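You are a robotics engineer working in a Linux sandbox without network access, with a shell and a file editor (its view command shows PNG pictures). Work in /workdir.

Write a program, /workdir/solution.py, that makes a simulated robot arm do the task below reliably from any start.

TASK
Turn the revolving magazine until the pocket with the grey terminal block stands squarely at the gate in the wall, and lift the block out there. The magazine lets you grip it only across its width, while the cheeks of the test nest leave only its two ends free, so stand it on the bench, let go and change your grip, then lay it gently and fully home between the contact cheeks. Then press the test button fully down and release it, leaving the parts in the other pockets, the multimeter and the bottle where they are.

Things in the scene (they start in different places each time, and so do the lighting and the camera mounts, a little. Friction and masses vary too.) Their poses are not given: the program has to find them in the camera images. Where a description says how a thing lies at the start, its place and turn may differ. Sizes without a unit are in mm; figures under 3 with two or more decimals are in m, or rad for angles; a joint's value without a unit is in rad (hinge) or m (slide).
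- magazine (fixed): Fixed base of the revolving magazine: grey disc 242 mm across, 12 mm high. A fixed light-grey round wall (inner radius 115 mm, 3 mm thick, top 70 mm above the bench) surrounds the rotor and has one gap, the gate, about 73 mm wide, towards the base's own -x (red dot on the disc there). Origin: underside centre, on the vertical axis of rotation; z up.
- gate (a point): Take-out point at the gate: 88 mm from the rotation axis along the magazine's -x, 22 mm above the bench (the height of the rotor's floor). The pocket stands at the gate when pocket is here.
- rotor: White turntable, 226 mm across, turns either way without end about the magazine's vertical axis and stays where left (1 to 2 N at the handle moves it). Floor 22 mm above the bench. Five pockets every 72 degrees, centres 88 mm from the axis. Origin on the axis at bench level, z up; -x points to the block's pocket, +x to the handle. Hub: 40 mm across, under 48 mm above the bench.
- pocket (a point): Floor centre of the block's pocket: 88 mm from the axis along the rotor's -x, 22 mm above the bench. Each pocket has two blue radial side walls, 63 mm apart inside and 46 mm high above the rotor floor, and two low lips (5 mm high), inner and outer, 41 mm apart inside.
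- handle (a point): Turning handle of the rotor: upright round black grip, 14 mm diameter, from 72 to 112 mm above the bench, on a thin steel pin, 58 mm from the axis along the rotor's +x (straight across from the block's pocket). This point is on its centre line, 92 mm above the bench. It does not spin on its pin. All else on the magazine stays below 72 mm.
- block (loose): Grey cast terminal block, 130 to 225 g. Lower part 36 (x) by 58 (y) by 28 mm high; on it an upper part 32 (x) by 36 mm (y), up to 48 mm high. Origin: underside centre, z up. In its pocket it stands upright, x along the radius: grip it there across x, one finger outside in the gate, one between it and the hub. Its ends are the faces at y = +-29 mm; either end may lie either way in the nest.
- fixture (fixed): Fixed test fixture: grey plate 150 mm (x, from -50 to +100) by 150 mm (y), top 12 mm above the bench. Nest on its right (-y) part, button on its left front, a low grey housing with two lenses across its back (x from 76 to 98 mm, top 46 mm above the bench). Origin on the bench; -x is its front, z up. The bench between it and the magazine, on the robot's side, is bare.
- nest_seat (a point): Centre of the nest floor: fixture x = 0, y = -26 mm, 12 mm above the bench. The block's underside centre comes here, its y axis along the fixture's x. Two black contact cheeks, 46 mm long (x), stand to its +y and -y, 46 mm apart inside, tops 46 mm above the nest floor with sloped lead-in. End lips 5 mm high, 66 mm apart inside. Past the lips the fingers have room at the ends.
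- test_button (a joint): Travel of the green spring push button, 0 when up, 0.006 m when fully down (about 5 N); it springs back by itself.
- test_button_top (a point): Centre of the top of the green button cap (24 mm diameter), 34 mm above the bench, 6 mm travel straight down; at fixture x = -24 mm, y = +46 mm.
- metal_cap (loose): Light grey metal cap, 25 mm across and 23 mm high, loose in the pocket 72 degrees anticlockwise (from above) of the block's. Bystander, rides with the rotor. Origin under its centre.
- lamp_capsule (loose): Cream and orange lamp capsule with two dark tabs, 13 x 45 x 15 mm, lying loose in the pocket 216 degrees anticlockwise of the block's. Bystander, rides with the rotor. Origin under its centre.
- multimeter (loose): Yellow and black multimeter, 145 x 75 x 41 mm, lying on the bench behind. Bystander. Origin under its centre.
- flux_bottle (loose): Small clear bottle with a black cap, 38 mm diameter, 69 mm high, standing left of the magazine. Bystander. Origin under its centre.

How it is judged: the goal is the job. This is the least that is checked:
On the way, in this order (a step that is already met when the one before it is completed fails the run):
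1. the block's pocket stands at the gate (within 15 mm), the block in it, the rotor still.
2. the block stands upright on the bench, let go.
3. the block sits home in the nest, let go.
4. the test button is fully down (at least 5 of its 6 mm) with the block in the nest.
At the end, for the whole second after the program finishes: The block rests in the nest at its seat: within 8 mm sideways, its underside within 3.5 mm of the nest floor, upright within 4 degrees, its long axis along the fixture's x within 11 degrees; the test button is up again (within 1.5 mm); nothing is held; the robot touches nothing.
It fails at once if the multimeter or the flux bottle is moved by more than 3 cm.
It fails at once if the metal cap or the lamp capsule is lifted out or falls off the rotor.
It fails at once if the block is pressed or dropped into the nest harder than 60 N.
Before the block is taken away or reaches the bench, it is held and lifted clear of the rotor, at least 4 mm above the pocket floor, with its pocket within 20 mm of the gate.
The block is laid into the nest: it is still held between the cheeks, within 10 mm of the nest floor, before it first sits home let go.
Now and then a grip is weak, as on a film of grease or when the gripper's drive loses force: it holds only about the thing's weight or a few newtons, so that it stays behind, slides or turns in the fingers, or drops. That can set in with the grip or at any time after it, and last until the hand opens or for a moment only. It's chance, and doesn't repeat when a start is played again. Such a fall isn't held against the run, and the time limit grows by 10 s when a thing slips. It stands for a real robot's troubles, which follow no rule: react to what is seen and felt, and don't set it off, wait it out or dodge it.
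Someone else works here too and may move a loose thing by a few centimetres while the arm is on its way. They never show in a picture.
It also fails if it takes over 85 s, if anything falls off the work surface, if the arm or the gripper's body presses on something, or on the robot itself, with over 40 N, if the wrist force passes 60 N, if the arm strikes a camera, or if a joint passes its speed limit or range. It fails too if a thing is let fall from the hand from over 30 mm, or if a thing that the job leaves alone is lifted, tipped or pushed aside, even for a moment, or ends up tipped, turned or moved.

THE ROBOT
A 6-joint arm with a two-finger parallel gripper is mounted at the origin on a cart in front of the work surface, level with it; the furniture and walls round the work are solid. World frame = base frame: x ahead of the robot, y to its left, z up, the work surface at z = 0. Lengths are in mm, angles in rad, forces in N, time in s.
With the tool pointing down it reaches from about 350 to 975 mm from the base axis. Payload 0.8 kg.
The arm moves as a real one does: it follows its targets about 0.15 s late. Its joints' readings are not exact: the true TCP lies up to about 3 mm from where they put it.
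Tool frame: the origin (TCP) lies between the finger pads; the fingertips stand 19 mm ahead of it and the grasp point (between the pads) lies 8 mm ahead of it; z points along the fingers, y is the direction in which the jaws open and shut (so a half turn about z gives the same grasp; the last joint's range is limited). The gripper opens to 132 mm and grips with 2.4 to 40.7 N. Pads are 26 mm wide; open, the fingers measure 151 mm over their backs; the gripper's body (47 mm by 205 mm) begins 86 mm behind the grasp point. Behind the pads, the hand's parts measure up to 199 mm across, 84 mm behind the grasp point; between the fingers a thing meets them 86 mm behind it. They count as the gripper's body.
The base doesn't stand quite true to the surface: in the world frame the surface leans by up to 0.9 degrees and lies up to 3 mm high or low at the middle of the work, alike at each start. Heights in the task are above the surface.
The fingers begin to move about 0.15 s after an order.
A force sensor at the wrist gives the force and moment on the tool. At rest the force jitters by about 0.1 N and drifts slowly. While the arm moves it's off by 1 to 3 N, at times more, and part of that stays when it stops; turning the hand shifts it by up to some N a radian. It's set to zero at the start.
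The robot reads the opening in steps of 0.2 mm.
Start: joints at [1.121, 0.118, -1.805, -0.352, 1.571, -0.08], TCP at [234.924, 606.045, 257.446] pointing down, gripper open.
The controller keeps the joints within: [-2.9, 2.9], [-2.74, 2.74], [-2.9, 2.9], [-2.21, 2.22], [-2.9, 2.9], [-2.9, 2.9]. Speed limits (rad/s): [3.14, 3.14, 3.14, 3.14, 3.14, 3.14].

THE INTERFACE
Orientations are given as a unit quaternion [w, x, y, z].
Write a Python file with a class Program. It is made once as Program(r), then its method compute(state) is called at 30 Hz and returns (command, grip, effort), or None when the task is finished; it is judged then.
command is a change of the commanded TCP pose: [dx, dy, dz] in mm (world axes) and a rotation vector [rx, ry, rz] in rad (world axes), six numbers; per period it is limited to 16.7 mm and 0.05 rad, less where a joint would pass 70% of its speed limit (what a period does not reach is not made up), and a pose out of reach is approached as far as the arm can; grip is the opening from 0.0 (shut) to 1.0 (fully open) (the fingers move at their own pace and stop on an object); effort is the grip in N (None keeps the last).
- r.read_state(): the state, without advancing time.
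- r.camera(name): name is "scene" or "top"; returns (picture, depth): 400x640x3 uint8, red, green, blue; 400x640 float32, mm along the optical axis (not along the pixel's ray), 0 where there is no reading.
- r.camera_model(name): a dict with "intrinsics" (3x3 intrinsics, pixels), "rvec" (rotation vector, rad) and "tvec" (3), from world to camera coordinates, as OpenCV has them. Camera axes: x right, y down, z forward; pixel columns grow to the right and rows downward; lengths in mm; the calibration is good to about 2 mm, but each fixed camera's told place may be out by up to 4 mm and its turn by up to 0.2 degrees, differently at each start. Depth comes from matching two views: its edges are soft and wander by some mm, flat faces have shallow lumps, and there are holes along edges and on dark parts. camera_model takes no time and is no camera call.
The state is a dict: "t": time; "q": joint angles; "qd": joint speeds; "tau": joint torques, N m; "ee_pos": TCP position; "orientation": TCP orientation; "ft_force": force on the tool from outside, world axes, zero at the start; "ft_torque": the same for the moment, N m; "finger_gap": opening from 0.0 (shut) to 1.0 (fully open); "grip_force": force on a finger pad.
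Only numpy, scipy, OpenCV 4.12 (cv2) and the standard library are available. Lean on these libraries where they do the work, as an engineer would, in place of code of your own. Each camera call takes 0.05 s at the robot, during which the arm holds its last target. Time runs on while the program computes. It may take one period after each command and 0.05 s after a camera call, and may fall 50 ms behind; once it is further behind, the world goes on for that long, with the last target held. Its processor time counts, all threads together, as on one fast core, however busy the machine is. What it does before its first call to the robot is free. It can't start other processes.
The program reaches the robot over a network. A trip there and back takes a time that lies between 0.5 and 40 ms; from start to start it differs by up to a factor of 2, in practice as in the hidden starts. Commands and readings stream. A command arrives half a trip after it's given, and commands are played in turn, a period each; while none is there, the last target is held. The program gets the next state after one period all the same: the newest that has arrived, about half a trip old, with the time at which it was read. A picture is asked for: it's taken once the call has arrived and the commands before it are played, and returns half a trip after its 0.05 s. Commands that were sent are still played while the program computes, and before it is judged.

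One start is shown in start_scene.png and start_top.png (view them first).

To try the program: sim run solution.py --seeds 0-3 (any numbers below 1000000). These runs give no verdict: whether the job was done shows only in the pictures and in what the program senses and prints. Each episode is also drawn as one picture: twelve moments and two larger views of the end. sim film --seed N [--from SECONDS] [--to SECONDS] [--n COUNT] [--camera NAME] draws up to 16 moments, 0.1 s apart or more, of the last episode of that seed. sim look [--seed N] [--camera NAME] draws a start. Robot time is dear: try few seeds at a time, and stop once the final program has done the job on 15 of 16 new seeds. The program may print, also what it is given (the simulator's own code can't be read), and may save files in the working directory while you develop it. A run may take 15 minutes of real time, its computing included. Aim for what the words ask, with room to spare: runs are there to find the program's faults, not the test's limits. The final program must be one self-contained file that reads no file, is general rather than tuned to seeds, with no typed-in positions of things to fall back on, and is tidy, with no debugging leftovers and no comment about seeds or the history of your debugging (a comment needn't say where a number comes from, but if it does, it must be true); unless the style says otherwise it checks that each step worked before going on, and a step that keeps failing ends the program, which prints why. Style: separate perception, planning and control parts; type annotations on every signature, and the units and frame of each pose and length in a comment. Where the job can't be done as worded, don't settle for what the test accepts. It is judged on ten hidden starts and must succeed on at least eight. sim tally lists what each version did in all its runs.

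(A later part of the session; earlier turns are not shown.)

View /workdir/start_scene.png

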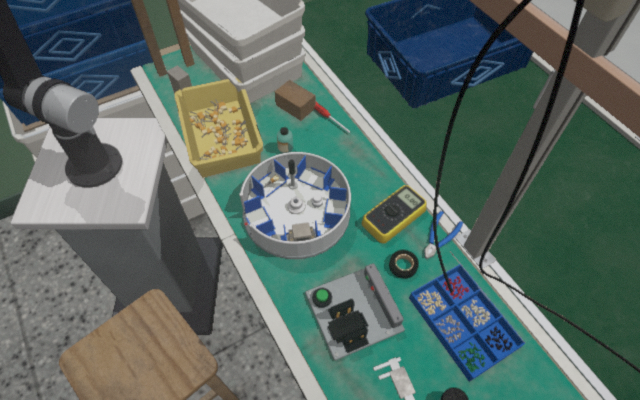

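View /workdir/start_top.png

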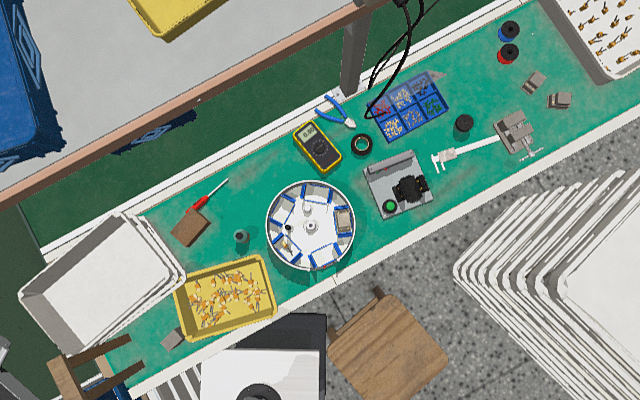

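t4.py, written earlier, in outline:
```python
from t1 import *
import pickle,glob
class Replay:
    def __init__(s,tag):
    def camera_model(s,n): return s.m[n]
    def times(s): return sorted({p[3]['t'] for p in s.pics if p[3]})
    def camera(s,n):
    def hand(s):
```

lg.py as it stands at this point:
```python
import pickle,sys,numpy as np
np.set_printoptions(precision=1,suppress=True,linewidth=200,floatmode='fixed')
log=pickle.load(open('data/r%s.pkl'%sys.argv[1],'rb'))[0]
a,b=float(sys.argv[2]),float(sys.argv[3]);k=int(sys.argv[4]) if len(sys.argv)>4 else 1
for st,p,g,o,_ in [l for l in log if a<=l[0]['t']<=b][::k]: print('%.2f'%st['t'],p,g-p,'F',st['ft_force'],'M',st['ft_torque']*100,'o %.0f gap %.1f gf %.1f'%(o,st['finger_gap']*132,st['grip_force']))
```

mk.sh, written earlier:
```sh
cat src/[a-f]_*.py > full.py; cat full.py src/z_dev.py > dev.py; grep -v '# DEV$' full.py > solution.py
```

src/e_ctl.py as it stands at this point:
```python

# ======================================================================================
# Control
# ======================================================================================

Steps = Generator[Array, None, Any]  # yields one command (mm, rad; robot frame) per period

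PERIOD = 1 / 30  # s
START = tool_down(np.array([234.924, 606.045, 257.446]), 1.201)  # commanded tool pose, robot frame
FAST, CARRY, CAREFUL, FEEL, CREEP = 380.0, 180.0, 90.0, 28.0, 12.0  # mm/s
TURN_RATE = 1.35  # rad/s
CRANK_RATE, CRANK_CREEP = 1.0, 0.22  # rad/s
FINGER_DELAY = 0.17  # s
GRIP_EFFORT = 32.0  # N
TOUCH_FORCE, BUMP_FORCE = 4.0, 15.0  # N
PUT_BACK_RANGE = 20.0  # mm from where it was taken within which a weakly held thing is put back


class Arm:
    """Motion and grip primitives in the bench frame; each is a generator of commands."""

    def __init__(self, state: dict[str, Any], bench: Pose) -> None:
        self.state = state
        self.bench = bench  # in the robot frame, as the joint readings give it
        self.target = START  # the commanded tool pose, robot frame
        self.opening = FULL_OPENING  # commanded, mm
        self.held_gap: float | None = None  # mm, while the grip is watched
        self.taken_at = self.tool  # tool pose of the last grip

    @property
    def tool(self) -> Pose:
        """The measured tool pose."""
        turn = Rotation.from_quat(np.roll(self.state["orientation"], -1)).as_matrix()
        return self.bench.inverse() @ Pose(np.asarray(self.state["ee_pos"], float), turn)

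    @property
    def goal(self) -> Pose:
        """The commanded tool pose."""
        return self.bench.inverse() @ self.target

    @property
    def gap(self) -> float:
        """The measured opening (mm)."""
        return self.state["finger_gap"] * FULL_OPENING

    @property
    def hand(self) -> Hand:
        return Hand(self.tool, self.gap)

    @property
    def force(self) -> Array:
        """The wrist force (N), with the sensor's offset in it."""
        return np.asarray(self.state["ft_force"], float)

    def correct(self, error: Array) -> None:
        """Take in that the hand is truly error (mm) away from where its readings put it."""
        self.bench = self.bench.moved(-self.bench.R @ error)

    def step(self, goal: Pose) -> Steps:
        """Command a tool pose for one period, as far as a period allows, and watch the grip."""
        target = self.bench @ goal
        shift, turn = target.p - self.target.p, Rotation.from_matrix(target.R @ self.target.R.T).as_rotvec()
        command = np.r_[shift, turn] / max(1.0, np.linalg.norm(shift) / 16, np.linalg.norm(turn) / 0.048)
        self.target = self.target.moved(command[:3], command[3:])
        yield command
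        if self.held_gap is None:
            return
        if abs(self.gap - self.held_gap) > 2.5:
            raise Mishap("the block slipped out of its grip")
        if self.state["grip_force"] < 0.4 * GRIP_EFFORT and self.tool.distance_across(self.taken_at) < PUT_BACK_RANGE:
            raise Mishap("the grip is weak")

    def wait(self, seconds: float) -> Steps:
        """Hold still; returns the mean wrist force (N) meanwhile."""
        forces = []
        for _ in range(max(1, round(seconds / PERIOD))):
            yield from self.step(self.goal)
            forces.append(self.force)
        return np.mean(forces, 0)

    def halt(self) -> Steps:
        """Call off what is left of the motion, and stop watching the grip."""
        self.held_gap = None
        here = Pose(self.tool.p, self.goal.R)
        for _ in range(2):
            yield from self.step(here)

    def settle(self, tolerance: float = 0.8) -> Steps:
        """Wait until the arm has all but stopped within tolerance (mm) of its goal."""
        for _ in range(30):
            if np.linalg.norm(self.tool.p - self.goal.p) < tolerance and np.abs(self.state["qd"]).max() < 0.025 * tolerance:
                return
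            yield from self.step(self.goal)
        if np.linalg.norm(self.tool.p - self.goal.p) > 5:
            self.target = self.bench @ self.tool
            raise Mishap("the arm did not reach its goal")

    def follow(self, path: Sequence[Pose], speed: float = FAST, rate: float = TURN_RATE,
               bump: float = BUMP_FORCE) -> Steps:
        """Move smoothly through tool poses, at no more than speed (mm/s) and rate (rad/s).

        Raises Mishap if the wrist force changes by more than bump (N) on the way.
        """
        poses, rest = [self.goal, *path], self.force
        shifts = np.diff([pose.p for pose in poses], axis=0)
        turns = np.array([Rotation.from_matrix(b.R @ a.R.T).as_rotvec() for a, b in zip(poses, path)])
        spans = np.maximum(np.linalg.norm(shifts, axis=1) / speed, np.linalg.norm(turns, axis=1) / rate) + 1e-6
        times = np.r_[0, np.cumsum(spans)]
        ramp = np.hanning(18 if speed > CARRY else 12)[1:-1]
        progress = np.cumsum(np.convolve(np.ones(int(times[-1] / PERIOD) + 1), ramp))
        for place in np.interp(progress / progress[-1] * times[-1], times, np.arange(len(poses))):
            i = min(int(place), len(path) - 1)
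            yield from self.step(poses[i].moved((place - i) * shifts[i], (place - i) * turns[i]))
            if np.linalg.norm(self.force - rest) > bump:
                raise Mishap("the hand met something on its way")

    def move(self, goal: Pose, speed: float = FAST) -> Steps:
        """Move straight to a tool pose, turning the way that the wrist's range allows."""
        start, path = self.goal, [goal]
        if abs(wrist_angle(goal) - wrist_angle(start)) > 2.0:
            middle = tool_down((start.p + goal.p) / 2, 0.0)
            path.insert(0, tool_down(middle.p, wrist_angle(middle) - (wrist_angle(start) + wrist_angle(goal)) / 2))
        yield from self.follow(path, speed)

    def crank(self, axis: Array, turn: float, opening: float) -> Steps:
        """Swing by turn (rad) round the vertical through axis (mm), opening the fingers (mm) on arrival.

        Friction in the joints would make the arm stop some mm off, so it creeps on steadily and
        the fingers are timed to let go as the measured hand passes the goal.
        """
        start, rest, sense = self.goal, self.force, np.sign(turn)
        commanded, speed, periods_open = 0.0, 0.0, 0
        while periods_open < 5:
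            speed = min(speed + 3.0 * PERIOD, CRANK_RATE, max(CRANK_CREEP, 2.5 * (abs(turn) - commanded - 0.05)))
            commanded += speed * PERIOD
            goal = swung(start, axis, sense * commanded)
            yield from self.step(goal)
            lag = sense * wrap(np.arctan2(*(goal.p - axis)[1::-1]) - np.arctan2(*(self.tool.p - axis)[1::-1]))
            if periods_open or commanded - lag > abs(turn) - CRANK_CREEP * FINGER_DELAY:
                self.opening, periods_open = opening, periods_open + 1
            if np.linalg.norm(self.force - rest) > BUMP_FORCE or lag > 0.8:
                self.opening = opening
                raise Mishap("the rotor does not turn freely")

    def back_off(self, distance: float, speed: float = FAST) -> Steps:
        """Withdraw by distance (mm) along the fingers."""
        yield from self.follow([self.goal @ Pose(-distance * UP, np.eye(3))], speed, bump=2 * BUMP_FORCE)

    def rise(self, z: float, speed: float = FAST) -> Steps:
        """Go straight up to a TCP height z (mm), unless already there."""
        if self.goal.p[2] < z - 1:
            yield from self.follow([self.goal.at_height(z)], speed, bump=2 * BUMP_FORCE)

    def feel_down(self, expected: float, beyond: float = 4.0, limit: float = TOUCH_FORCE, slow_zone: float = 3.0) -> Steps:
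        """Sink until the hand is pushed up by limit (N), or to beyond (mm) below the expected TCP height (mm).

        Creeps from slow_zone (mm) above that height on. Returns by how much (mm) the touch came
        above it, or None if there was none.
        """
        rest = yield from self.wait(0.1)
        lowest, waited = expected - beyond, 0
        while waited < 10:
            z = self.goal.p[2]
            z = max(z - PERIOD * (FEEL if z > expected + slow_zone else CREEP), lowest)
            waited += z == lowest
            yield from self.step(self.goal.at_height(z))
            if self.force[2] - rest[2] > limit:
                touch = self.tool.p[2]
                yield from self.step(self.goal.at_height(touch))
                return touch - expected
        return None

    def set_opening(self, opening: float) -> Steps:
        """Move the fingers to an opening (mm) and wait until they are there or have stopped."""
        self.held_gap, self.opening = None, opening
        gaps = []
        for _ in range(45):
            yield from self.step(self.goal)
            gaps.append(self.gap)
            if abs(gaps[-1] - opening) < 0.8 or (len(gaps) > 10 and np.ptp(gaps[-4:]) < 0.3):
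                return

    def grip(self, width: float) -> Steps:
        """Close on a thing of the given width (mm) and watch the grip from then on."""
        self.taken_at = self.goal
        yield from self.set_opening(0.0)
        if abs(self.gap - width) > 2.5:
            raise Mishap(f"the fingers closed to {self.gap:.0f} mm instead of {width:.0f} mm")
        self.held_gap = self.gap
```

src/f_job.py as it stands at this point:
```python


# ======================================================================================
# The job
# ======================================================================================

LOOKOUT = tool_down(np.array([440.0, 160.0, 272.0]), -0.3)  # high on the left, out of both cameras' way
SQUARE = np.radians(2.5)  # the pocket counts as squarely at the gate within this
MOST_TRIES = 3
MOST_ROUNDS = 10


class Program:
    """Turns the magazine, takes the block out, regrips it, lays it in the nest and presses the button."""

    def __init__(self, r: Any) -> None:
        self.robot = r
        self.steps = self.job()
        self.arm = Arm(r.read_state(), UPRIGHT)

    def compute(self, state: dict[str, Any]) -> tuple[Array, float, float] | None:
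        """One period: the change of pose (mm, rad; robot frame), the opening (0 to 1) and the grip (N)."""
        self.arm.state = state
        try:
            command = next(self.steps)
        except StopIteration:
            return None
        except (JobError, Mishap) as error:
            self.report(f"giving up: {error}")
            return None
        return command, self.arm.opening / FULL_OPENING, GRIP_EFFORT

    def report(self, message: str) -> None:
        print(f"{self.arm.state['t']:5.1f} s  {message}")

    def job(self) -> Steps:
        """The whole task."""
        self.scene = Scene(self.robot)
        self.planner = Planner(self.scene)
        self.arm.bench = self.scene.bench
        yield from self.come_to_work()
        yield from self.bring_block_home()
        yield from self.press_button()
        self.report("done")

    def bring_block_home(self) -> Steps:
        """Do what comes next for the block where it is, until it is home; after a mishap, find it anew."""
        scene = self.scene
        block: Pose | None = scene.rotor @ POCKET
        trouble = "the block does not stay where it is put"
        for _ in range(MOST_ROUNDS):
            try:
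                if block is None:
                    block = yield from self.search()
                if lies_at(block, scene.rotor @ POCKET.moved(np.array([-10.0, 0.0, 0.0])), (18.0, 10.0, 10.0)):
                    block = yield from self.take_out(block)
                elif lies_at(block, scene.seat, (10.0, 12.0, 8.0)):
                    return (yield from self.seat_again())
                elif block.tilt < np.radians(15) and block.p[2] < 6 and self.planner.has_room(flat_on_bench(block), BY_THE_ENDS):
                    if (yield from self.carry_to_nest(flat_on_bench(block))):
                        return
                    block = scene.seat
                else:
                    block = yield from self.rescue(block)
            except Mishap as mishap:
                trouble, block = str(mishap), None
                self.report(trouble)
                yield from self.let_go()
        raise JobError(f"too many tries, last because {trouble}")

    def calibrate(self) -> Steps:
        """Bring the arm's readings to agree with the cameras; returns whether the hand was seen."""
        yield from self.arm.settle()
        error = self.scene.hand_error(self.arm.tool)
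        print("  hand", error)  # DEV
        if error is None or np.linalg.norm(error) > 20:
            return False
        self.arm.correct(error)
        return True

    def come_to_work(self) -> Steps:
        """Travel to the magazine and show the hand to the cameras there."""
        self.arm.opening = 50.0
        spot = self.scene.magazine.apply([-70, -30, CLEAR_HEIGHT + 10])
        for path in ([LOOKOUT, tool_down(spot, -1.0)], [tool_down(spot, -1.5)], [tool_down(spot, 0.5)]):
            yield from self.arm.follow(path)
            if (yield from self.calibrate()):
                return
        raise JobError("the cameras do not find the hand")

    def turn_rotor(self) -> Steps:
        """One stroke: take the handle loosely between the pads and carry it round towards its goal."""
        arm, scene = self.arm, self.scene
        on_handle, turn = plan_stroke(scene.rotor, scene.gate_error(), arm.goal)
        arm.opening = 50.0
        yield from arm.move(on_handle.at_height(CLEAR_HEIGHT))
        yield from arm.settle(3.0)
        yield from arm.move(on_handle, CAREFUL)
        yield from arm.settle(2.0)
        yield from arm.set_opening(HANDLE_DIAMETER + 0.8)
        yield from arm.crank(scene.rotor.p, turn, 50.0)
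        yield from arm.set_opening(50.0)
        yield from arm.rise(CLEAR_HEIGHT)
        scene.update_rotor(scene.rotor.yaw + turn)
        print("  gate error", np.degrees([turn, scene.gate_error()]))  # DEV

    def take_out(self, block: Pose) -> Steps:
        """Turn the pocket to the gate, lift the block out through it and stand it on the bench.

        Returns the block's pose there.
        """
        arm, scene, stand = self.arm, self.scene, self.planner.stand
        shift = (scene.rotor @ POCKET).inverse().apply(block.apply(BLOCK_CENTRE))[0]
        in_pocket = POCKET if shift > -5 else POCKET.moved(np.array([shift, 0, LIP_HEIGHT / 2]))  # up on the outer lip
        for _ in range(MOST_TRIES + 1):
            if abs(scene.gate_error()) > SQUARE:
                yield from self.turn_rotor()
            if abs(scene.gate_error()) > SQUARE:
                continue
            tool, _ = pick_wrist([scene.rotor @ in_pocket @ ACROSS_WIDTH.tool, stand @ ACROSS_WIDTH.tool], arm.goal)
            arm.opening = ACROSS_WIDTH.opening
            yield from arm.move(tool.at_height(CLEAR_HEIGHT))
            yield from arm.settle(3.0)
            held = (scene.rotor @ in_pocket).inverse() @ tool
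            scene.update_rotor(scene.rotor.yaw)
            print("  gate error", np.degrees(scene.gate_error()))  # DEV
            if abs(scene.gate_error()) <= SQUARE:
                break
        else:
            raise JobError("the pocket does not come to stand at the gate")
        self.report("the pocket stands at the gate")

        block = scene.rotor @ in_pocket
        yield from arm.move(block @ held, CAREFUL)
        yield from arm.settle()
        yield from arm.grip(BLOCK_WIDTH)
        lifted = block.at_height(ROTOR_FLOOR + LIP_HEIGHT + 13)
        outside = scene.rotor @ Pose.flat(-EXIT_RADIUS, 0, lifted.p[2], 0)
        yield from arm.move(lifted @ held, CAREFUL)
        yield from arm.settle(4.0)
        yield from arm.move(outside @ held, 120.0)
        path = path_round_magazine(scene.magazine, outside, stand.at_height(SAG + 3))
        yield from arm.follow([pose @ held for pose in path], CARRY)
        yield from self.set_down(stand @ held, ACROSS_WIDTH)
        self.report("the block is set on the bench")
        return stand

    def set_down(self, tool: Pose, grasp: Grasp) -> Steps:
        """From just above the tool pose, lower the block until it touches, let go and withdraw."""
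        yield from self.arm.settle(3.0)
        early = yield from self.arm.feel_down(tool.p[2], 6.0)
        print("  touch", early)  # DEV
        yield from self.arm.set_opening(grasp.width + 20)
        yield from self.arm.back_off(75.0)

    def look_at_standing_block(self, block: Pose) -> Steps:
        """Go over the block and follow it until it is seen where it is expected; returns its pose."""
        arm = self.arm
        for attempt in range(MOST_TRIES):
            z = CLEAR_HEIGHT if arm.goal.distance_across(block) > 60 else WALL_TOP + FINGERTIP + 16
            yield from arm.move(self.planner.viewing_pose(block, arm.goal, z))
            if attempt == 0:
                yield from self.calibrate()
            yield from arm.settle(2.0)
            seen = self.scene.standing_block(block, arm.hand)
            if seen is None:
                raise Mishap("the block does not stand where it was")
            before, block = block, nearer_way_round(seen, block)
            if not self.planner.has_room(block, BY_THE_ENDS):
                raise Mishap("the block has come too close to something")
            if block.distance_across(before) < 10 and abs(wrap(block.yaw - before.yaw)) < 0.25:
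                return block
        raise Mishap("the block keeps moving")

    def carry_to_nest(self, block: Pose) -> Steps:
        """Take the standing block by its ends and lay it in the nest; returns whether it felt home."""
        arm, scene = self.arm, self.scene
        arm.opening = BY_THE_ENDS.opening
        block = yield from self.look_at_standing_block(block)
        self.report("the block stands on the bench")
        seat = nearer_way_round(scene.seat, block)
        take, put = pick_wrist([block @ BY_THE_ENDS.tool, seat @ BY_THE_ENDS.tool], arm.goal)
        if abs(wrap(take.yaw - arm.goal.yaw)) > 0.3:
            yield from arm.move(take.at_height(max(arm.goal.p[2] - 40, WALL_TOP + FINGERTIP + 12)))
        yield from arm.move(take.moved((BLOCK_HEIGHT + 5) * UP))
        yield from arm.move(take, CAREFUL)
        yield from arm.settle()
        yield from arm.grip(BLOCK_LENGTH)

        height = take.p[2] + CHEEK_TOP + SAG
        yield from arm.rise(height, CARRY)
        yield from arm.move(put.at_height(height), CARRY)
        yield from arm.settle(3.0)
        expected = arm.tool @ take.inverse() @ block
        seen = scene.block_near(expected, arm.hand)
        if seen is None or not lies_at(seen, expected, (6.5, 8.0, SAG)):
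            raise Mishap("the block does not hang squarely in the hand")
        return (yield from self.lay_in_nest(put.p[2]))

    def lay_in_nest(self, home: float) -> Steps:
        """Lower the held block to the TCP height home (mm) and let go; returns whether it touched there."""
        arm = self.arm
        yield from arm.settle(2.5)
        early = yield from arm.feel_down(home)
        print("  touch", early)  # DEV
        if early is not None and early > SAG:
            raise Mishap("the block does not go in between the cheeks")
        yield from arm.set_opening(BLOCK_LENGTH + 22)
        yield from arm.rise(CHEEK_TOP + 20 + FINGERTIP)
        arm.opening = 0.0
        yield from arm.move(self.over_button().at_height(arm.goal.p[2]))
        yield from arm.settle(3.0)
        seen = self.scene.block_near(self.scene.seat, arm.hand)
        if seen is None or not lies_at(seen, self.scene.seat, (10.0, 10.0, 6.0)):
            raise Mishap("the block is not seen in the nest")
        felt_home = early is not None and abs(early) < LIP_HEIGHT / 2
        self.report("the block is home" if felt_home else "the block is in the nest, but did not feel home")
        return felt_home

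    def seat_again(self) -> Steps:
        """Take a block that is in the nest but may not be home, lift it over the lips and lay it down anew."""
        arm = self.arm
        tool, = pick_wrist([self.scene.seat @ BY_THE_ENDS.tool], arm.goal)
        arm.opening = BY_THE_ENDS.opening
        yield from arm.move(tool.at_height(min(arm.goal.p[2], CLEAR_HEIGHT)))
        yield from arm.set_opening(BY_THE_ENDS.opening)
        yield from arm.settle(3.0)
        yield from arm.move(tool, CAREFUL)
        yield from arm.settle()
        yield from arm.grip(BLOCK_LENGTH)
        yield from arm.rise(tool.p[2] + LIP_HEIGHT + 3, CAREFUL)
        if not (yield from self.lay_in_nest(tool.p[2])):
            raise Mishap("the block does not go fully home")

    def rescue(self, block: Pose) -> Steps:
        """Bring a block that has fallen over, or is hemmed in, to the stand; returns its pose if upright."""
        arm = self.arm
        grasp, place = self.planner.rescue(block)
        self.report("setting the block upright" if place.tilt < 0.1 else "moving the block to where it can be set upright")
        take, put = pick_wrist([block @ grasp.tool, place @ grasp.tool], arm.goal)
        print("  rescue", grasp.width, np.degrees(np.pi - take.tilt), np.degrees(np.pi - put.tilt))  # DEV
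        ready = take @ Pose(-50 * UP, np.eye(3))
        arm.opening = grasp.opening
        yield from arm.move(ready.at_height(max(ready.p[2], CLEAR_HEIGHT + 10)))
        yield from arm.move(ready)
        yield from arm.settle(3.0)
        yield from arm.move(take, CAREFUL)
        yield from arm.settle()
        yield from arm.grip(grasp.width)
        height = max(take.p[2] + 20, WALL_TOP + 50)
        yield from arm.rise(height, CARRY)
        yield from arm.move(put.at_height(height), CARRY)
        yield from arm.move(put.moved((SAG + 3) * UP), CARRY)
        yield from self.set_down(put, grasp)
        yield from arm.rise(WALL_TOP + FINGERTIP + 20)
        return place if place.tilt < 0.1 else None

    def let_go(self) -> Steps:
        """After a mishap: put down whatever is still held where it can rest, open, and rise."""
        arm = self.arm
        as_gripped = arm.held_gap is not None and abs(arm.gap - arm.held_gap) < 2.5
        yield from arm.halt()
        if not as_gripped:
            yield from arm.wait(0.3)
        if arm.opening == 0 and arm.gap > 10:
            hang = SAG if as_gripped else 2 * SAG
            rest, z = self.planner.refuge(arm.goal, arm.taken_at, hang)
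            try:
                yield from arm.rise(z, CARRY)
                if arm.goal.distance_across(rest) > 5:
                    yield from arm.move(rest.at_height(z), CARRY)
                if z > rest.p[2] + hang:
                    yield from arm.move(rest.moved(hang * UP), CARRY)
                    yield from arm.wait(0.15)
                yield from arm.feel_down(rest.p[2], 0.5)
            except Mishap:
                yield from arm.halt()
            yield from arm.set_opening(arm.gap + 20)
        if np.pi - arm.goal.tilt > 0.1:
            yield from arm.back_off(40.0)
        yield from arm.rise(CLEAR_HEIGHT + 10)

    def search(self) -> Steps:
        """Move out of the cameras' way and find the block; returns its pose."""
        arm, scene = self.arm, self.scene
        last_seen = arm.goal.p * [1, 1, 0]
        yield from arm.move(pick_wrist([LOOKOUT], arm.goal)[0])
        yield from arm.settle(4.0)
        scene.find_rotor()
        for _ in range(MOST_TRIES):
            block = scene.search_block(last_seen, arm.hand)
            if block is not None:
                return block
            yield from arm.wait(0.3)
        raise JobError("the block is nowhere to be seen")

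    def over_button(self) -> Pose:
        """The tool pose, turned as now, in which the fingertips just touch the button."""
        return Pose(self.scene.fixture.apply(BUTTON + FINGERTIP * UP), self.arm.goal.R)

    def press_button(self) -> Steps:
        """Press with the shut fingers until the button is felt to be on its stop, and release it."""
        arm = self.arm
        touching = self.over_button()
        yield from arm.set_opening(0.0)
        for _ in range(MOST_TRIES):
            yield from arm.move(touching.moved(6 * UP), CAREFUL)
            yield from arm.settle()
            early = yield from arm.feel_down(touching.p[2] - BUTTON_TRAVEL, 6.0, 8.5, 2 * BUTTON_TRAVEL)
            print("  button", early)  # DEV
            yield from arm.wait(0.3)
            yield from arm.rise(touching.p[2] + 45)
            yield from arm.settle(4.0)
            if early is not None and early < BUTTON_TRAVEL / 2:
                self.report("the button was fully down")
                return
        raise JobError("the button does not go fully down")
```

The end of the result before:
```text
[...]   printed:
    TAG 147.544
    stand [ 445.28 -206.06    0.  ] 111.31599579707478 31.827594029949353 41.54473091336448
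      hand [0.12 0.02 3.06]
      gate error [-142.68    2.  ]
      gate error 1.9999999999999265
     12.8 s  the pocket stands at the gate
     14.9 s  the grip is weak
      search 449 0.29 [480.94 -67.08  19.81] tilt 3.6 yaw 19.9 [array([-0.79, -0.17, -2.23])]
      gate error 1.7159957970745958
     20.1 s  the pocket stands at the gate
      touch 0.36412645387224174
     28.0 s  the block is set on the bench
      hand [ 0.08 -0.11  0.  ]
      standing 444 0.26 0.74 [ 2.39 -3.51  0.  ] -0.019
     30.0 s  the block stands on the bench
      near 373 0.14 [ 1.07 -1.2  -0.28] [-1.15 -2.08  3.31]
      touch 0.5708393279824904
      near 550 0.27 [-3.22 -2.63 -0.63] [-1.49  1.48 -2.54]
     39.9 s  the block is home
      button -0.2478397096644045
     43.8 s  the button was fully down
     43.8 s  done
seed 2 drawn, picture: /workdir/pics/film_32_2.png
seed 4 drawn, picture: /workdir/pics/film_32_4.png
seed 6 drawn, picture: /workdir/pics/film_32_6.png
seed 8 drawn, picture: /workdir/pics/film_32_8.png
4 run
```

```bash
cd /workdir; cat > t9.py <<'E'
from t4 import *
for tag in sys.argv[1:]:
  r=Replay(tag);s=Scene(r);m=s.magazine;L=r.log
  an=lambda p:np.degrees(wrap(np.arctan2(*(p-m.p)[1::-1])-m.yaw))
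  for i in range(1,len(L)):
    if L[i-1][3]<16 and L[i][3]==50:
        print(tag,'%.1f'%L[i][0]['t']);R=L[i-24:i+14:2]
        print(' goal',np.array([an(l[2]) for l in R]));print(' meas',np.array([an(l[1]) for l in R]));print(' gap ',np.array([l[0]['finger_gap']*132 for l in R]))
E
python3 t9.py 145.521 136.986 174.727 147.544
```

```text
145.521 9.6
 goal [13.  11.4 10.   8.9  7.9  7.1  6.2  5.4  4.5  3.7  2.9  2.   1.2  0.3 -0.1 -0.1 -0.1 -0.1 -0.1]
 meas [34.3 32.2 30.4 28.6 26.9 25.3 23.9 22.2 19.4 15.4 10.3  5.   0.5 -2.4 -3.7 -4.9 -6.8 -7.2 -7.1]
 gap  [14.8 14.8 14.8 14.8 14.8 14.8 14.8 14.8 14.8 14.8 14.8 14.8 14.8 14.8 14.8 17.1 27.5 40.4 47.6]
145.521 13.3
 goal [-3.2 -3.2 -3.2 -2.6 -1.8 -0.9 -0.1  0.7  1.6  2.4  3.3  4.1  5.   5.8  6.2  6.2  6.2  6.2  6.2]
 meas [-3.7 -3.6 -3.7 -3.6 -3.6 -3.6 -3.6 -3.5 -3.4 -3.2 -3.1 -2.7 -1.5  0.5  2.9  6.1 10.3 12.1 12. ]
 gap  [31.1 19.7 16.1 15.  14.8 14.8 14.8 14.8 14.8 14.8 14.8 14.8 14.8 14.8 14.8 17.1 27.5 40.4 47.6]
145.521 17.4
 goal [ 3.4  2.5  1.7  0.8  0.  -0.8 -1.7 -2.5 -3.4 -4.2 -5.  -5.9 -6.7 -7.6 -8.  -8.  -8.  -8.  -8. ]
 meas [  5.7   5.6   5.5   5.    4.9   4.9   4.9   5.1   5.6   4.9   4.3   3.1   1.1  -1.6  -4.6  -8.4 -13.3 -15.8 -16.6]
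 gap  [14.8 14.8 14.8 14.8 14.8 14.8 14.8 14.8 14.8 14.8 14.8 14.8 14.8 14.8 14.8 17.1 27.5 40.4 47.6]
145.521 21.2
 goal [-7.8 -7.  -6.1 -5.3 -4.5 -3.6 -2.8 -1.9 -1.1 -0.3  0.6  1.4  2.3  3.1  3.5  3.5  3.5  3.5  3.5]
 meas [-8.2 -8.7 -8.3 -8.1 -8.1 -8.  -8.  -8.  -7.9 -7.5 -6.3 -4.3 -1.9  0.4  2.2  4.4  7.   8.5  8.9]
 gap  [15.4 15.  14.8 14.8 14.8 14.8 14.8 14.8 14.8 14.8 14.8 14.8 14.8 14.8 14.8 17.1 27.5 40.4 47.6]
136.986 9.2
 goal [13.6 11.9 10.5  9.2  8.2  7.4  6.5  5.7  4.8  4.   3.2  2.3  1.5  0.6  0.2  0.2  0.2  0.2  0.2]
 meas [34.9 32.6 30.8 29.2 27.7 26.3 25.  23.5 21.  17.1 11.9  6.3  1.2 -2.2 -3.9 -5.2 -7.6 -8.6 -9. ]
 gap  [14.8 14.8 14.8 14.8 14.8 14.8 14.8 14.8 14.8 14.8 14.8 14.8 14.8 14.8 14.8 17.1 27.5 40.4 47.6]
174.727 8.7
 goal [62.3 61.1 60.2 59.3 58.5 57.6 56.8 55.9 55.1 54.3 53.4 52.6 51.7 50.9 50.5 50.5 50.5 50.5 50.5]
 meas [73.2 71.3 69.6 68.2 67.1 65.9 64.8 63.5 61.7 59.6 57.4 55.5 54.2 53.3 52.5 51.1 49.  48.7 49.3]
 gap  [14.8 14.8 14.8 14.8 14.8 14.8 14.8 14.8 14.8 14.8 14.8 14.8 14.8 14.8 14.8 17.1 27.5 40.4 47.6]
174.727 13.5
 goal [11.7 10.3  9.1  8.1  7.3  6.4  5.6  4.7  3.9  3.1  2.2  1.4  0.5 -0.3 -0.7 -0.7 -0.7 -0.7 -0.7]
 meas [27.5 25.6 23.8 22.5 21.3 20.2 19.1 17.4 14.8 11.4  7.6  4.1  1.4 -0.1 -0.7 -1.9 -4.1 -5.1 -6.2]
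 gap  [14.8 14.8 14.8 14.8 14.8 14.8 14.8 14.8 14.8 14.8 14.8 14.8 14.8 14.8 14.8 17.1 27.5 40.4 47.6]
147.544 9.6
 goal [10.7  9.5  8.4  7.5  6.7  5.9  5.   4.2  3.3  2.5  1.7  0.8 -0.  -0.9 -1.3 -1.3 -1.3 -1.3 -1.3]
 meas [25.8 24.1 22.6 21.4 20.4 19.5 18.5 17.  14.7 11.5  7.8  4.1  1.  -1.  -2.  -3.6 -5.6 -6.5 -7.5]
 gap  [14.8 14.8 14.8 14.8 14.8 14.8 14.8 14.8 14.8 14.8 14.8 14.8 14.8 14.8 14.8 18.2 29.  41.9 48. ]
```

```bash
cd /workdir; python3 - <<'E'
s=open('src/e_ctl.py').read()
a=s.index("    def crank(");b=s.index("    def back_off")
s=s[:a]+'''    def crank(self, axis: Array, turn: float) -> Steps:
        """Swing by turn (rad) round the vertical through axis (mm), and wait until the hand rests there."""
        start = self.goal
        aim = turn - np.sign(turn) * CRANK_OVERRUN
        yield from self.follow([swung(start, axis, angle) for angle in np.linspace(0, aim, 60)[1:]], 60.0, 1.0)
        end = swung(start, axis, turn)
        for _ in range(45):
            if self.tool.distance_across(end) < 1.5 and np.abs(self.state["qd"]).max() < 0.015:
                return
            yield from self.step(self.goal)

'''+s[b:]
s=s.replace("CRANK_RATE, CRANK_CREEP = 1.0, 0.22  # rad/s\nFINGER_DELAY = 0.17  # s\n","CRANK_OVERRUN = np.radians(1.0)  # by which the soft arm tends to pass its goal under the rotor's drag\n")
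open('src/e_ctl.py','w').write(s)
s=open('src/f_job.py').read()
s=s.replace('''arm.crank(scene.rotor.p, turn, 50.0)
        yield from arm.set_opening(50.0)''','''arm.crank(scene.rotor.p, turn)
        yield from arm.set_opening(46.0)''')
s=s.replace("outside = scene.rotor @ Pose.flat(-EXIT_RADIUS, 0, lifted.p[2], 0)","outside = swung(scene.rotor @ Pose.flat(-EXIT_RADIUS, 0, lifted.p[2], 0), scene.rotor.p, scene.gate_error() / 2)")
open('src/f_job.py','w').write(s)
E
sh mk.sh; rm faults.json data/[rp]1*; sim run dev.py --seeds 4,9,10,11
```

```text
seed 4: ran (38.83 s, 0.17 s of it while the program computed)
  peaks (forces smoothed over 0.04 s; joint_speed as a share of its limit): {'wrist_N': 17.25, 'joint_speed': 0.52}
  printed:
    TAG 145.521
    stand [ 422.02 -186.78    0.  ] 106.90455154773976 33.735335389270745 31.56771178855182
      hand [-2.18  1.56  2.97]
      gate error [-85.1   1.2]
      gate error 1.1999999999999253
     13.8 s  the pocket stands at the gate
      touch 0.255239694694982
     22.0 s  the block is set on the bench
      hand [ 0.03  0.2  -0.22]
      standing 395 0.31 0.83 [ 0.95 -2.95  0.  ] -0.004
     24.0 s  the block stands on the bench
      near 400 0.21 [-0.1   1.6  -0.17] [ 3.52 -3.63  0.31]
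      touch 0.9171674478440579
      near 513 0.26 [-4.69 -2.55  0.21] [-2.23 12.52 -1.94]
     33.8 s  the block is home
      button -0.46795710004396085
     37.5 s  the button was fully down
     37.5 s  done
seed 9: ran (45.47 s, 0.25 s of it while the program computed)
  peaks (forces smoothed over 0.04 s; joint_speed as a share of its limit): {'wrist_N': 13.3, 'joint_speed': 0.48}
  printed:
    TAG 143.338
    stand [ 470.46 -251.53    0.  ] 97.29226477337535 28.802811350396553 31.194976364058594
      hand [7.02 1.72 1.16]
      gate error [144.09   1.2 ]
      gate error 1.1999999999998998
     13.0 s  the pocket stands at the gate
      touch 0.5892678543935936
     20.7 s  the block is set on the bench
      hand [-0.18 -0.54  0.4 ]
      standing 493 0.17 0.82 [ 4.42 -3.57  0.  ] 0.002
     22.7 s  the block stands on the bench
      near 366 0.13 [ 1.91 -0.2  -6.17] [-0.92 -1.21 -0.01]
      touch 6.3265124294376776
      near 607 0.22 [-2.31 -4.19 -0.45] [-0.97  4.59  2.29]
     32.7 s  the block is in the nest, but did not feel home
      touch 0.31670220434448737
      near 566 0.24 [-5.24 -4.6  -0.62] [-2.86  1.46 -1.61]
     40.4 s  the block is home
      button -0.46861590277740817
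     44.1 s  the button was fully down
     44.1 s  done
seed 10: ran (42.85 s, 0.12 s of it while the program computed)
  peaks (forces smoothed over 0.04 s; joint_speed as a share of its limit): {'wrist_N': 16.84, 'joint_speed': 0.52}
  printed:
    TAG 159.232
    stand [ 457.79 -234.51    0.  ] 92.96347573247176 27.072149866550916 32.3116464040899
      hand [1.8  1.41 4.73]
      gate error [100.16  -0.4 ]
      gate error -0.4000000000000769
     11.7 s  the pocket stands at the gate
      touch 0.6826801421913586
     19.6 s  the block is set on the bench
      hand [ 0.09  0.28 -0.42]
      standing 456 0.27 0.81 [ 5.05 -1.33  0.  ] 0.008
     21.6 s  the block stands on the bench
      near 269 0.15 [-0.77  2.69 -4.65] [ 5.27 -1.58  2.64]
      touch 3.1220503777857687
      near 609 0.2 [-0.71  0.42 -0.71] [-1.01  0.74 -1.85]
     31.0 s  the block is in the nest, but did not feel home
      touch 0.016373265939712667
      near 532 0.22 [-3.2  -0.11 -1.53] [ 0.5  -5.15 -1.43]
     38.0 s  the block is home
      button 1.7147072622738762
     41.5 s  the button was fully down
     41.5 s  done
seed 11: ran (37.4 s, 0.19 s of it while the program computed)
  peaks (forces smoothed over 0.04 s; joint_speed as a share of its limit): {'wrist_N': 15.84, 'joint_speed': 0.54}
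  printed:
    TAG 156.472
    stand [ 442.39 -228.98    0.  ] 95.52061945113863 26.116540916334316 29.926910900628265
      hand [-3.08  0.07  0.01]
      gate error [-72.08  -0.4 ]
      gate error -1.0177774980683254e-13
     12.9 s  the pocket stands at the gate
      touch 0.3469077710900166
     20.8 s  the block is set on the bench
      hand [-0.13 -0.89 -0.08]
      standing 486 0.15 0.87 [ 1.74 -3.36  0.  ] 0.014
     22.8 s  the block stands on the bench
      near 324 0.13 [ 0.18 -0.41 -1.51] [ 0.2  -2.72 -3.  ]
      touch 0.7029625068708185
      near 567 0.21 [-3.07 -1.34 -0.83] [-0.16  0.88 -0.17]
     32.3 s  the block is home
      button 0.23019279334921094
     36.1 s  the button was fully down
     36.1 s  done
seed 4 drawn, picture: /workdir/pics/film_36_4.png
seed 9 drawn, picture: /workdir/pics/film_36_9.png
seed 10 drawn, picture: /workdir/pics/film_36_10.png
seed 11 drawn, picture: /workdir/pics/film_36_11.png
4 run
```

```bash
cd /workdir; python3 lg.py 143.338 24.6 28 3 | cut -c1-140;echo; python3 lg.py 159.232 23.6 27.5 3 | cut -c1-140
```

View /workdir/pics/film_36_9.png

```text
24.60 [ 475.1 -254.7   30.8] [-0.2 -0.4 -0.8] F [-1.5 -0.3 -0.6] M [-0.5  0.6  1.7] o 86 gap 86.1 gf 0.0
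24.70 [ 475.4 -254.9   30.5] [-0.5 -0.2 -0.5] F [-1.8  0.0  0.3] M [ 0.3 -0.4  2.8] o 0 gap 86.1 gf 0.0
24.80 [ 475.2 -255.3   30.4] [-0.3  0.2 -0.4] F [-1.9 -0.1  0.2] M [-0.8 -0.4  3.2] o 0 gap 86.1 gf 0.0
24.90 [ 475.2 -255.4   30.4] [-0.3  0.3 -0.4] F [-1.9 -0.0  0.1] M [-0.2 -1.1  2.4] o 0 gap 79.1 gf 0.0
25.00 [ 475.1 -255.5   30.4] [-0.2  0.4 -0.4] F [-2.2 -0.0 -0.0] M [-0.4 -0.2  2.5] o 0 gap 60.5 gf 0.0
25.10 [ 474.6 -255.9   30.3] [ 0.2  0.8 -0.3] F [-2.0 -0.2 -0.1] M [-5.7  2.2  4.3] o 0 gap 57.7 gf 32.0
25.20 [ 474.6 -255.9   30.3] [0.2 0.8 1.2] F [-2.0 -0.0  0.1] M [-5.4  5.3  3.7] o 0 gap 57.7 gf 32.0
25.30 [ 474.6 -255.9   30.3] [ 0.2  0.8 10.0] F [-2.1 -0.1  0.3] M [-7.2  8.7  2.3] o 0 gap 57.7 gf 32.0
25.40 [ 473.6 -254.3   30.4] [ 1.3 -0.8 25.9] F [-1.6 -1.1 -1.3] M [ -8.3 -11.5   1.3] o 0 gap 57.7 gf 32.0
25.50 [ 469.9 -250.4   35.6] [ 4.9 -4.7 38.3] F [-2.8  0.7 -2.7] M [5.7 7.4 3.1] o 0 gap 57.7 gf 32.0
25.60 [ 470.2 -251.1   51.4] [ 4.7 -4.0 39.5] F [-2.1 -1.0 -0.8] M [-4.1 -5.3  3.1] o 0 gap 57.7 gf 32.0
25.70 [ 467.4 -250.0   65.4] [ 7.5 -5.1 37.3] F [-3.4  0.3 -1.0] M [16.8 28.5  0.9] o 0 gap 57.7 gf 32.0
25.80 [ 468.4 -250.3   81.3] [ 6.5 -4.8 24.6] F [-2.5 -0.6 -2.3] M [-2.1 -2.6  2.9] o 0 gap 57.7 gf 32.0
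25.90 [ 469.5 -251.4   92.7] [ 5.7 -4.1 13.3] F [-1.9  0.3 -1.7] M [-3.2 -0.2  3.1] o 0 gap 57.7 gf 32.0
26.00 [ 470.5 -252.0   97.9] [ 7.7 -8.4  8.1] F [-2.1  0.5 -1.6] M [-0.4  1.0  3.6] o 0 gap 57.7 gf 32.0
26.10 [ 472.9 -253.8  101.1] [ 12.8 -18.7   4.9] F [-1.7  0.3 -3.2] M [0.5 2.4 3.6] o 0 gap 57.7 gf 32.0
26.20 [ 480.2 -259.9  105.9] [ 14.7 -27.4   0.1] F [-2.2  1.4 -2.5] M [0.4 3.0 3.3] o 0 gap 57.7 gf 32.0
26.30 [ 492.0 -268.0  108.2] [ 12.2 -34.2  -2.2] F [-1.7  0.2 -2.1] M [1.8 1.4 2.6] o 0 gap 57.7 gf 32.0
26.40 [ 499.0 -284.4  107.9] [ 14.5 -32.7  -1.9] F [-1.8  0.2 -3.1] M [0.7 2.8 3.8] o 0 gap 57.7 gf 32.0
26.50 [ 507.2 -301.2  107.9] [ 15.5 -30.7  -1.9] F [-1.3  0.1 -1.0] M [-0.1 -0.2  2.8] o 0 gap 57.7 gf 32.0
26.60 [ 515.3 -318.2  108.0] [ 16.7 -28.6  -2.0] F [-1.4 -0.7 -2.8] M [-0.3 -0.8  3.1] o 0 gap 57.7 gf 32.0
26.70 [ 522.3 -335.8  107.8] [ 18.9 -25.9  -1.8] F [-2.5 -1.3 -3.3] M [-11.0   9.7   3.6] o 0 gap 57.7 gf 32.0
26.80 [ 533.2 -348.4  107.7] [ 17.3 -28.1  -1.7] F [-2.1 -1.9 -2.6] M [-0.5  0.5  3.3] o 0 gap 57.7 gf 32.0
26.90 [ 543.1 -362.4  107.7] [ 16.4 -28.5  -1.7] F [-0.9  0.2 -1.2] M [-0.4 -1.5  2.7] o 0 gap 57.7 gf 32.0
27.00 [ 551.6 -378.1  107.6] [ 14.1 -22.8  -1.6] F [-1.3  0.1 -1.5] M [-2.2 -0.3  3.6] o 0 gap 57.7 gf 32.0
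27.10 [ 558.6 -393.1  107.8] [  8.8 -10.6  -1.8] F [ 0.3 -0.6 -2.9] M [-5.4 -4.1  2.8] o 0 gap 57.7 gf 32.0
27.20 [ 563.8 -401.7  107.9] [ 3.7 -2.1 -1.9] F [-1.0 -1.2 -2.5] M [-6.1 -5.2  3.4] o 0 gap 57.7 gf 32.0
27.50 [ 566.6 -404.1  106.0] [0.9 0.3 0.0] F [-1.6  0.1 -2.1] M [-2.3  0.5  2.4] o 0 gap 57.7 gf 32.0
27.60 [ 566.9 -404.2  106.1] [ 0.6  0.4 -1.0] F [-1.5 -0.1 -2.0] M [-1.3 -0.0  2.1] o 0 gap 57.7 gf 32.0
27.70 [ 566.9 -404.3  105.9] [ 0.6  0.6 -3.7] F [-1.6 -0.1 -2.0] M [-1.9  1.2  2.5] o 0 gap 57.7 gf 32.0
27.80 [ 566.9 -404.2  104.4] [ 0.6  0.4 -5.0] F [-1.8 -0.1 -2.4] M [-1.1  1.5  2.6] o 0 gap 57.7 gf 32.0
27.90 [ 567.3 -404.6  102.3] [ 0.2  0.9 -5.6] F [-2.3 -0.2 -2.6] M [-1.0  0.9  3.3] o 0 gap 57.7 gf 32.0
28.00 [ 568.4 -405.4  100.9] [-0.9  1.7 -7.1] F [-2.1 -0.6 -2.0] M [-1.7 -0.9  3.2] o 0 gap 57.7 gf 32.0

23.61 [ 463.1 -235.9   30.5] [-0.3  0.0 -0.5] F [ 1.3 -0.1  0.3] M [-0.5  3.2 -3.1] o 86 gap 86.1 gf 0.0
23.71 [ 463.2 -235.9   30.4] [-0.4  0.1 -0.4] F [1.2 0.3 0.1] M [-0.8  4.1 -3.0] o 0 gap 86.1 gf 0.0
23.81 [ 463.3 -236.0   30.4] [-0.4  0.1 -0.4] F [ 1.2  0.0 -0.0] M [-1.0  3.1 -2.6] o 0 gap 86.1 gf 0.0
23.91 [ 463.2 -235.9   30.4] [-0.4  0.1 -0.4] F [1.3 0.1 0.0] M [-0.5  3.9 -3.5] o 0 gap 73.4 gf 0.0
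24.01 [ 462.9 -236.2   30.3] [-0.1  0.4 -0.3] F [0.2 0.3 1.9] M [ 8.2 26.2 -1.4] o 0 gap 57.7 gf 32.0
24.11 [ 462.9 -236.2   30.3] [-0.1  0.4 -0.2] F [ 1.1 -0.3  0.5] M [-2.0  8.6 -0.8] o 0 gap 57.7 gf 32.0
24.21 [ 462.9 -236.2   30.3] [-0.1  0.4  3.1] F [ 1.1 -0.4  0.4] M [-4.4  5.7 -0.5] o 0 gap 57.7 gf 32.0
24.31 [ 462.9 -236.2   30.3] [-0.1  0.4 14.8] F [ 1.5 -0.7  0.6] M [-8.0  1.6 -1.0] o 0 gap 57.7 gf 32.0
24.41 [ 459.6 -233.3   30.8] [ 3.2 -2.5 31.3] F [ 1.0 -0.4 -2.5] M [-1.2  5.7 -3.8] o 0 gap 57.7 gf 32.0
24.51 [ 458.2 -231.9   41.0] [ 4.6 -3.9 38.7] F [ 0.8 -1.1 -2.2] M [-1.4 -1.9 -0.9] o 0 gap 57.7 gf 32.0
24.61 [ 456.6 -231.5   55.9] [ 6.2 -4.4 39.8] F [ 1.3  0.4 -0.6] M [-1.1  1.1 -1.0] o 0 gap 57.7 gf 32.0
24.71 [ 455.0 -230.2   70.5] [ 7.9 -5.6 34.0] F [ 1.2 -0.0 -2.0] M [ 0.8  4.0 -2.8] o 0 gap 57.7 gf 32.0
24.81 [ 456.7 -231.5   86.2] [ 6.1 -4.3 19.8] F [ 1.5 -0.6 -1.1] M [-2.2 -0.4 -2.4] o 0 gap 57.7 gf 32.0
24.91 [ 457.4 -231.9   94.6] [ 6.4 -5.1 11.4] F [ 0.7  0.1 -1.4] M [-0.8  1.8 -0.8] o 0 gap 57.7 gf 32.0
25.01 [ 458.8 -233.0   98.8] [ 10.3 -11.0   7.2] F [ 0.5  0.0 -1.5] M [ 0.9  6.4 -2.5] o 0 gap 57.7 gf 32.0
25.11 [ 462.6 -235.4  102.6] [ 16.5 -21.3   3.4] F [ 0.1  0.8 -2.9] M [ 6.3 14.0 -3.1] o 0 gap 57.7 gf 32.0
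25.21 [ 473.2 -241.4  106.9] [ 16.7 -29.2  -0.9] F [-1.5  0.6 -1.8] M [ 1.2  3.1 -1.5] o 0 gap 57.7 gf 32.0
25.31 [ 485.3 -248.6  107.5] [ 15.3 -35.9  -1.5] F [ 0.8  0.8 -2.5] M [10.8  0.7 -1.2] o 0 gap 57.7 gf 32.0
25.41 [ 494.1 -264.7  107.4] [ 17.3 -33.7  -1.4] F [ 0.8 -0.1 -2.1] M [-1.8  4.5 -2.1] o 0 gap 57.7 gf 32.0
25.51 [ 504.6 -279.8  107.7] [ 17.6 -32.6  -1.7] F [ 0.9 -1.3 -0.9] M [ 0.5  1.6 -1.5] o 0 gap 57.7 gf 32.0
25.61 [ 514.6 -295.1  107.6] [ 18.4 -31.2  -1.6] F [ 1.2  0.0 -2.3] M [-1.3  1.8 -2.6] o 0 gap 57.7 gf 32.0
25.71 [ 523.8 -311.4  107.6] [ 20.0 -28.8  -1.6] F [-0.9 -1.4 -2.0] M [-6.3 -2.2 -0.7] o 0 gap 57.7 gf 32.0
25.81 [ 534.3 -325.9  107.6] [ 20.3 -28.1  -1.6] F [ 1.2  0.3 -1.0] M [-5.5  4.2 -2.2] o 0 gap 57.7 gf 32.0
25.91 [ 545.9 -338.3  107.4] [ 17.4 -27.1  -1.4] F [ 0.2 -0.4 -1.7] M [ 0.1  1.6 -2.1] o 0 gap 57.7 gf 32.0
26.01 [ 556.3 -351.7  107.6] [ 10.6 -18.3  -1.6] F [ 1.6  0.1 -2.2] M [-3.0 -0.7 -0.1] o 0 gap 57.7 gf 32.0
26.11 [ 562.8 -363.0  107.9] [ 4.5 -7.3 -1.9] F [ 1.2 -0.4 -2.0] M [-10.8   1.0  -0.8] o 0 gap 57.7 gf 32.0
26.21 [ 566.3 -366.9  107.6] [ 0.9 -3.5 -1.6] F [ 1.1  0.3 -1.8] M [-5.4  0.7 -1.2] o 0 gap 57.7 gf 32.0
26.31 [ 567.2 -367.8  106.6] [ 0.1 -2.6 -0.6] F [ 0.9  0.0 -2.3] M [-1.8  1.1 -1.1] o 0 gap 57.7 gf 32.0
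26.60 [ 567.2 -369.9  106.0] [ 0.0 -0.5 -0.0] F [ 1.1  0.3 -2.0] M [-1.2  2.8 -1.1] o 0 gap 57.7 gf 32.0
26.70 [ 567.1 -370.2  105.9] [ 0.1 -0.2 -2.7] F [ 0.9  0.1 -2.0] M [-1.9  1.5 -1.3] o 0 gap 57.7 gf 32.0
26.80 [ 567.2 -370.3  105.2] [ 0.0 -0.1 -4.8] F [ 1.2  0.2 -1.6] M [-2.4  1.3 -2.2] o 0 gap 57.7 gf 32.0
26.90 [ 567.2 -370.4  102.7] [ 0.0 -0.0 -5.1] F [ 0.8 -0.3 -2.4] M [0.9 3.3 1.5] o 0 gap 57.7 gf 32.0
27.00 [ 568.3 -371.3  101.5] [-1.1  0.9 -6.7] F [ 0.4  0.3 -2.0] M [-2.7 -0.2 -2.7] o 0 gap 57.7 gf 32.0
27.10 [ 568.8 -371.7   99.3] [-1.6  1.3 -7.3] F [ 0.8 -0.1 -2.2] M [0.2 3.0 0.8] o 0 gap 57.7 gf 32.0
27.20 [ 569.5 -372.2   97.4] [-2.3  1.8 -8.2] F [ 1.1  0.3 -1.5] M [-0.7  3.5 -1.3] o 0 gap 57.7 gf 32.0
27.30 [ 570.1 -372.7   95.4] [-2.9  2.3 -9.0] F [ 1.5  0.5 -1.2] M [-2.9  1.8 -2.1] o 0 gap 57.7 gf 32.0
27.40 [ 568.9 -371.8   91.0] [-1.6  1.4 -7.4] F [ 0.8  0.8 -3.0] M [-1.2  2.6 -1.9] o 0 gap 57.7 gf 32.0
27.50 [ 567.9 -371.0   86.8] [-0.7  0.6 -6.0] F [ 1.4  0.3 -1.6] M [-0.1  4.9 -1.8] o 0 gap 57.7 gf 32.0
```

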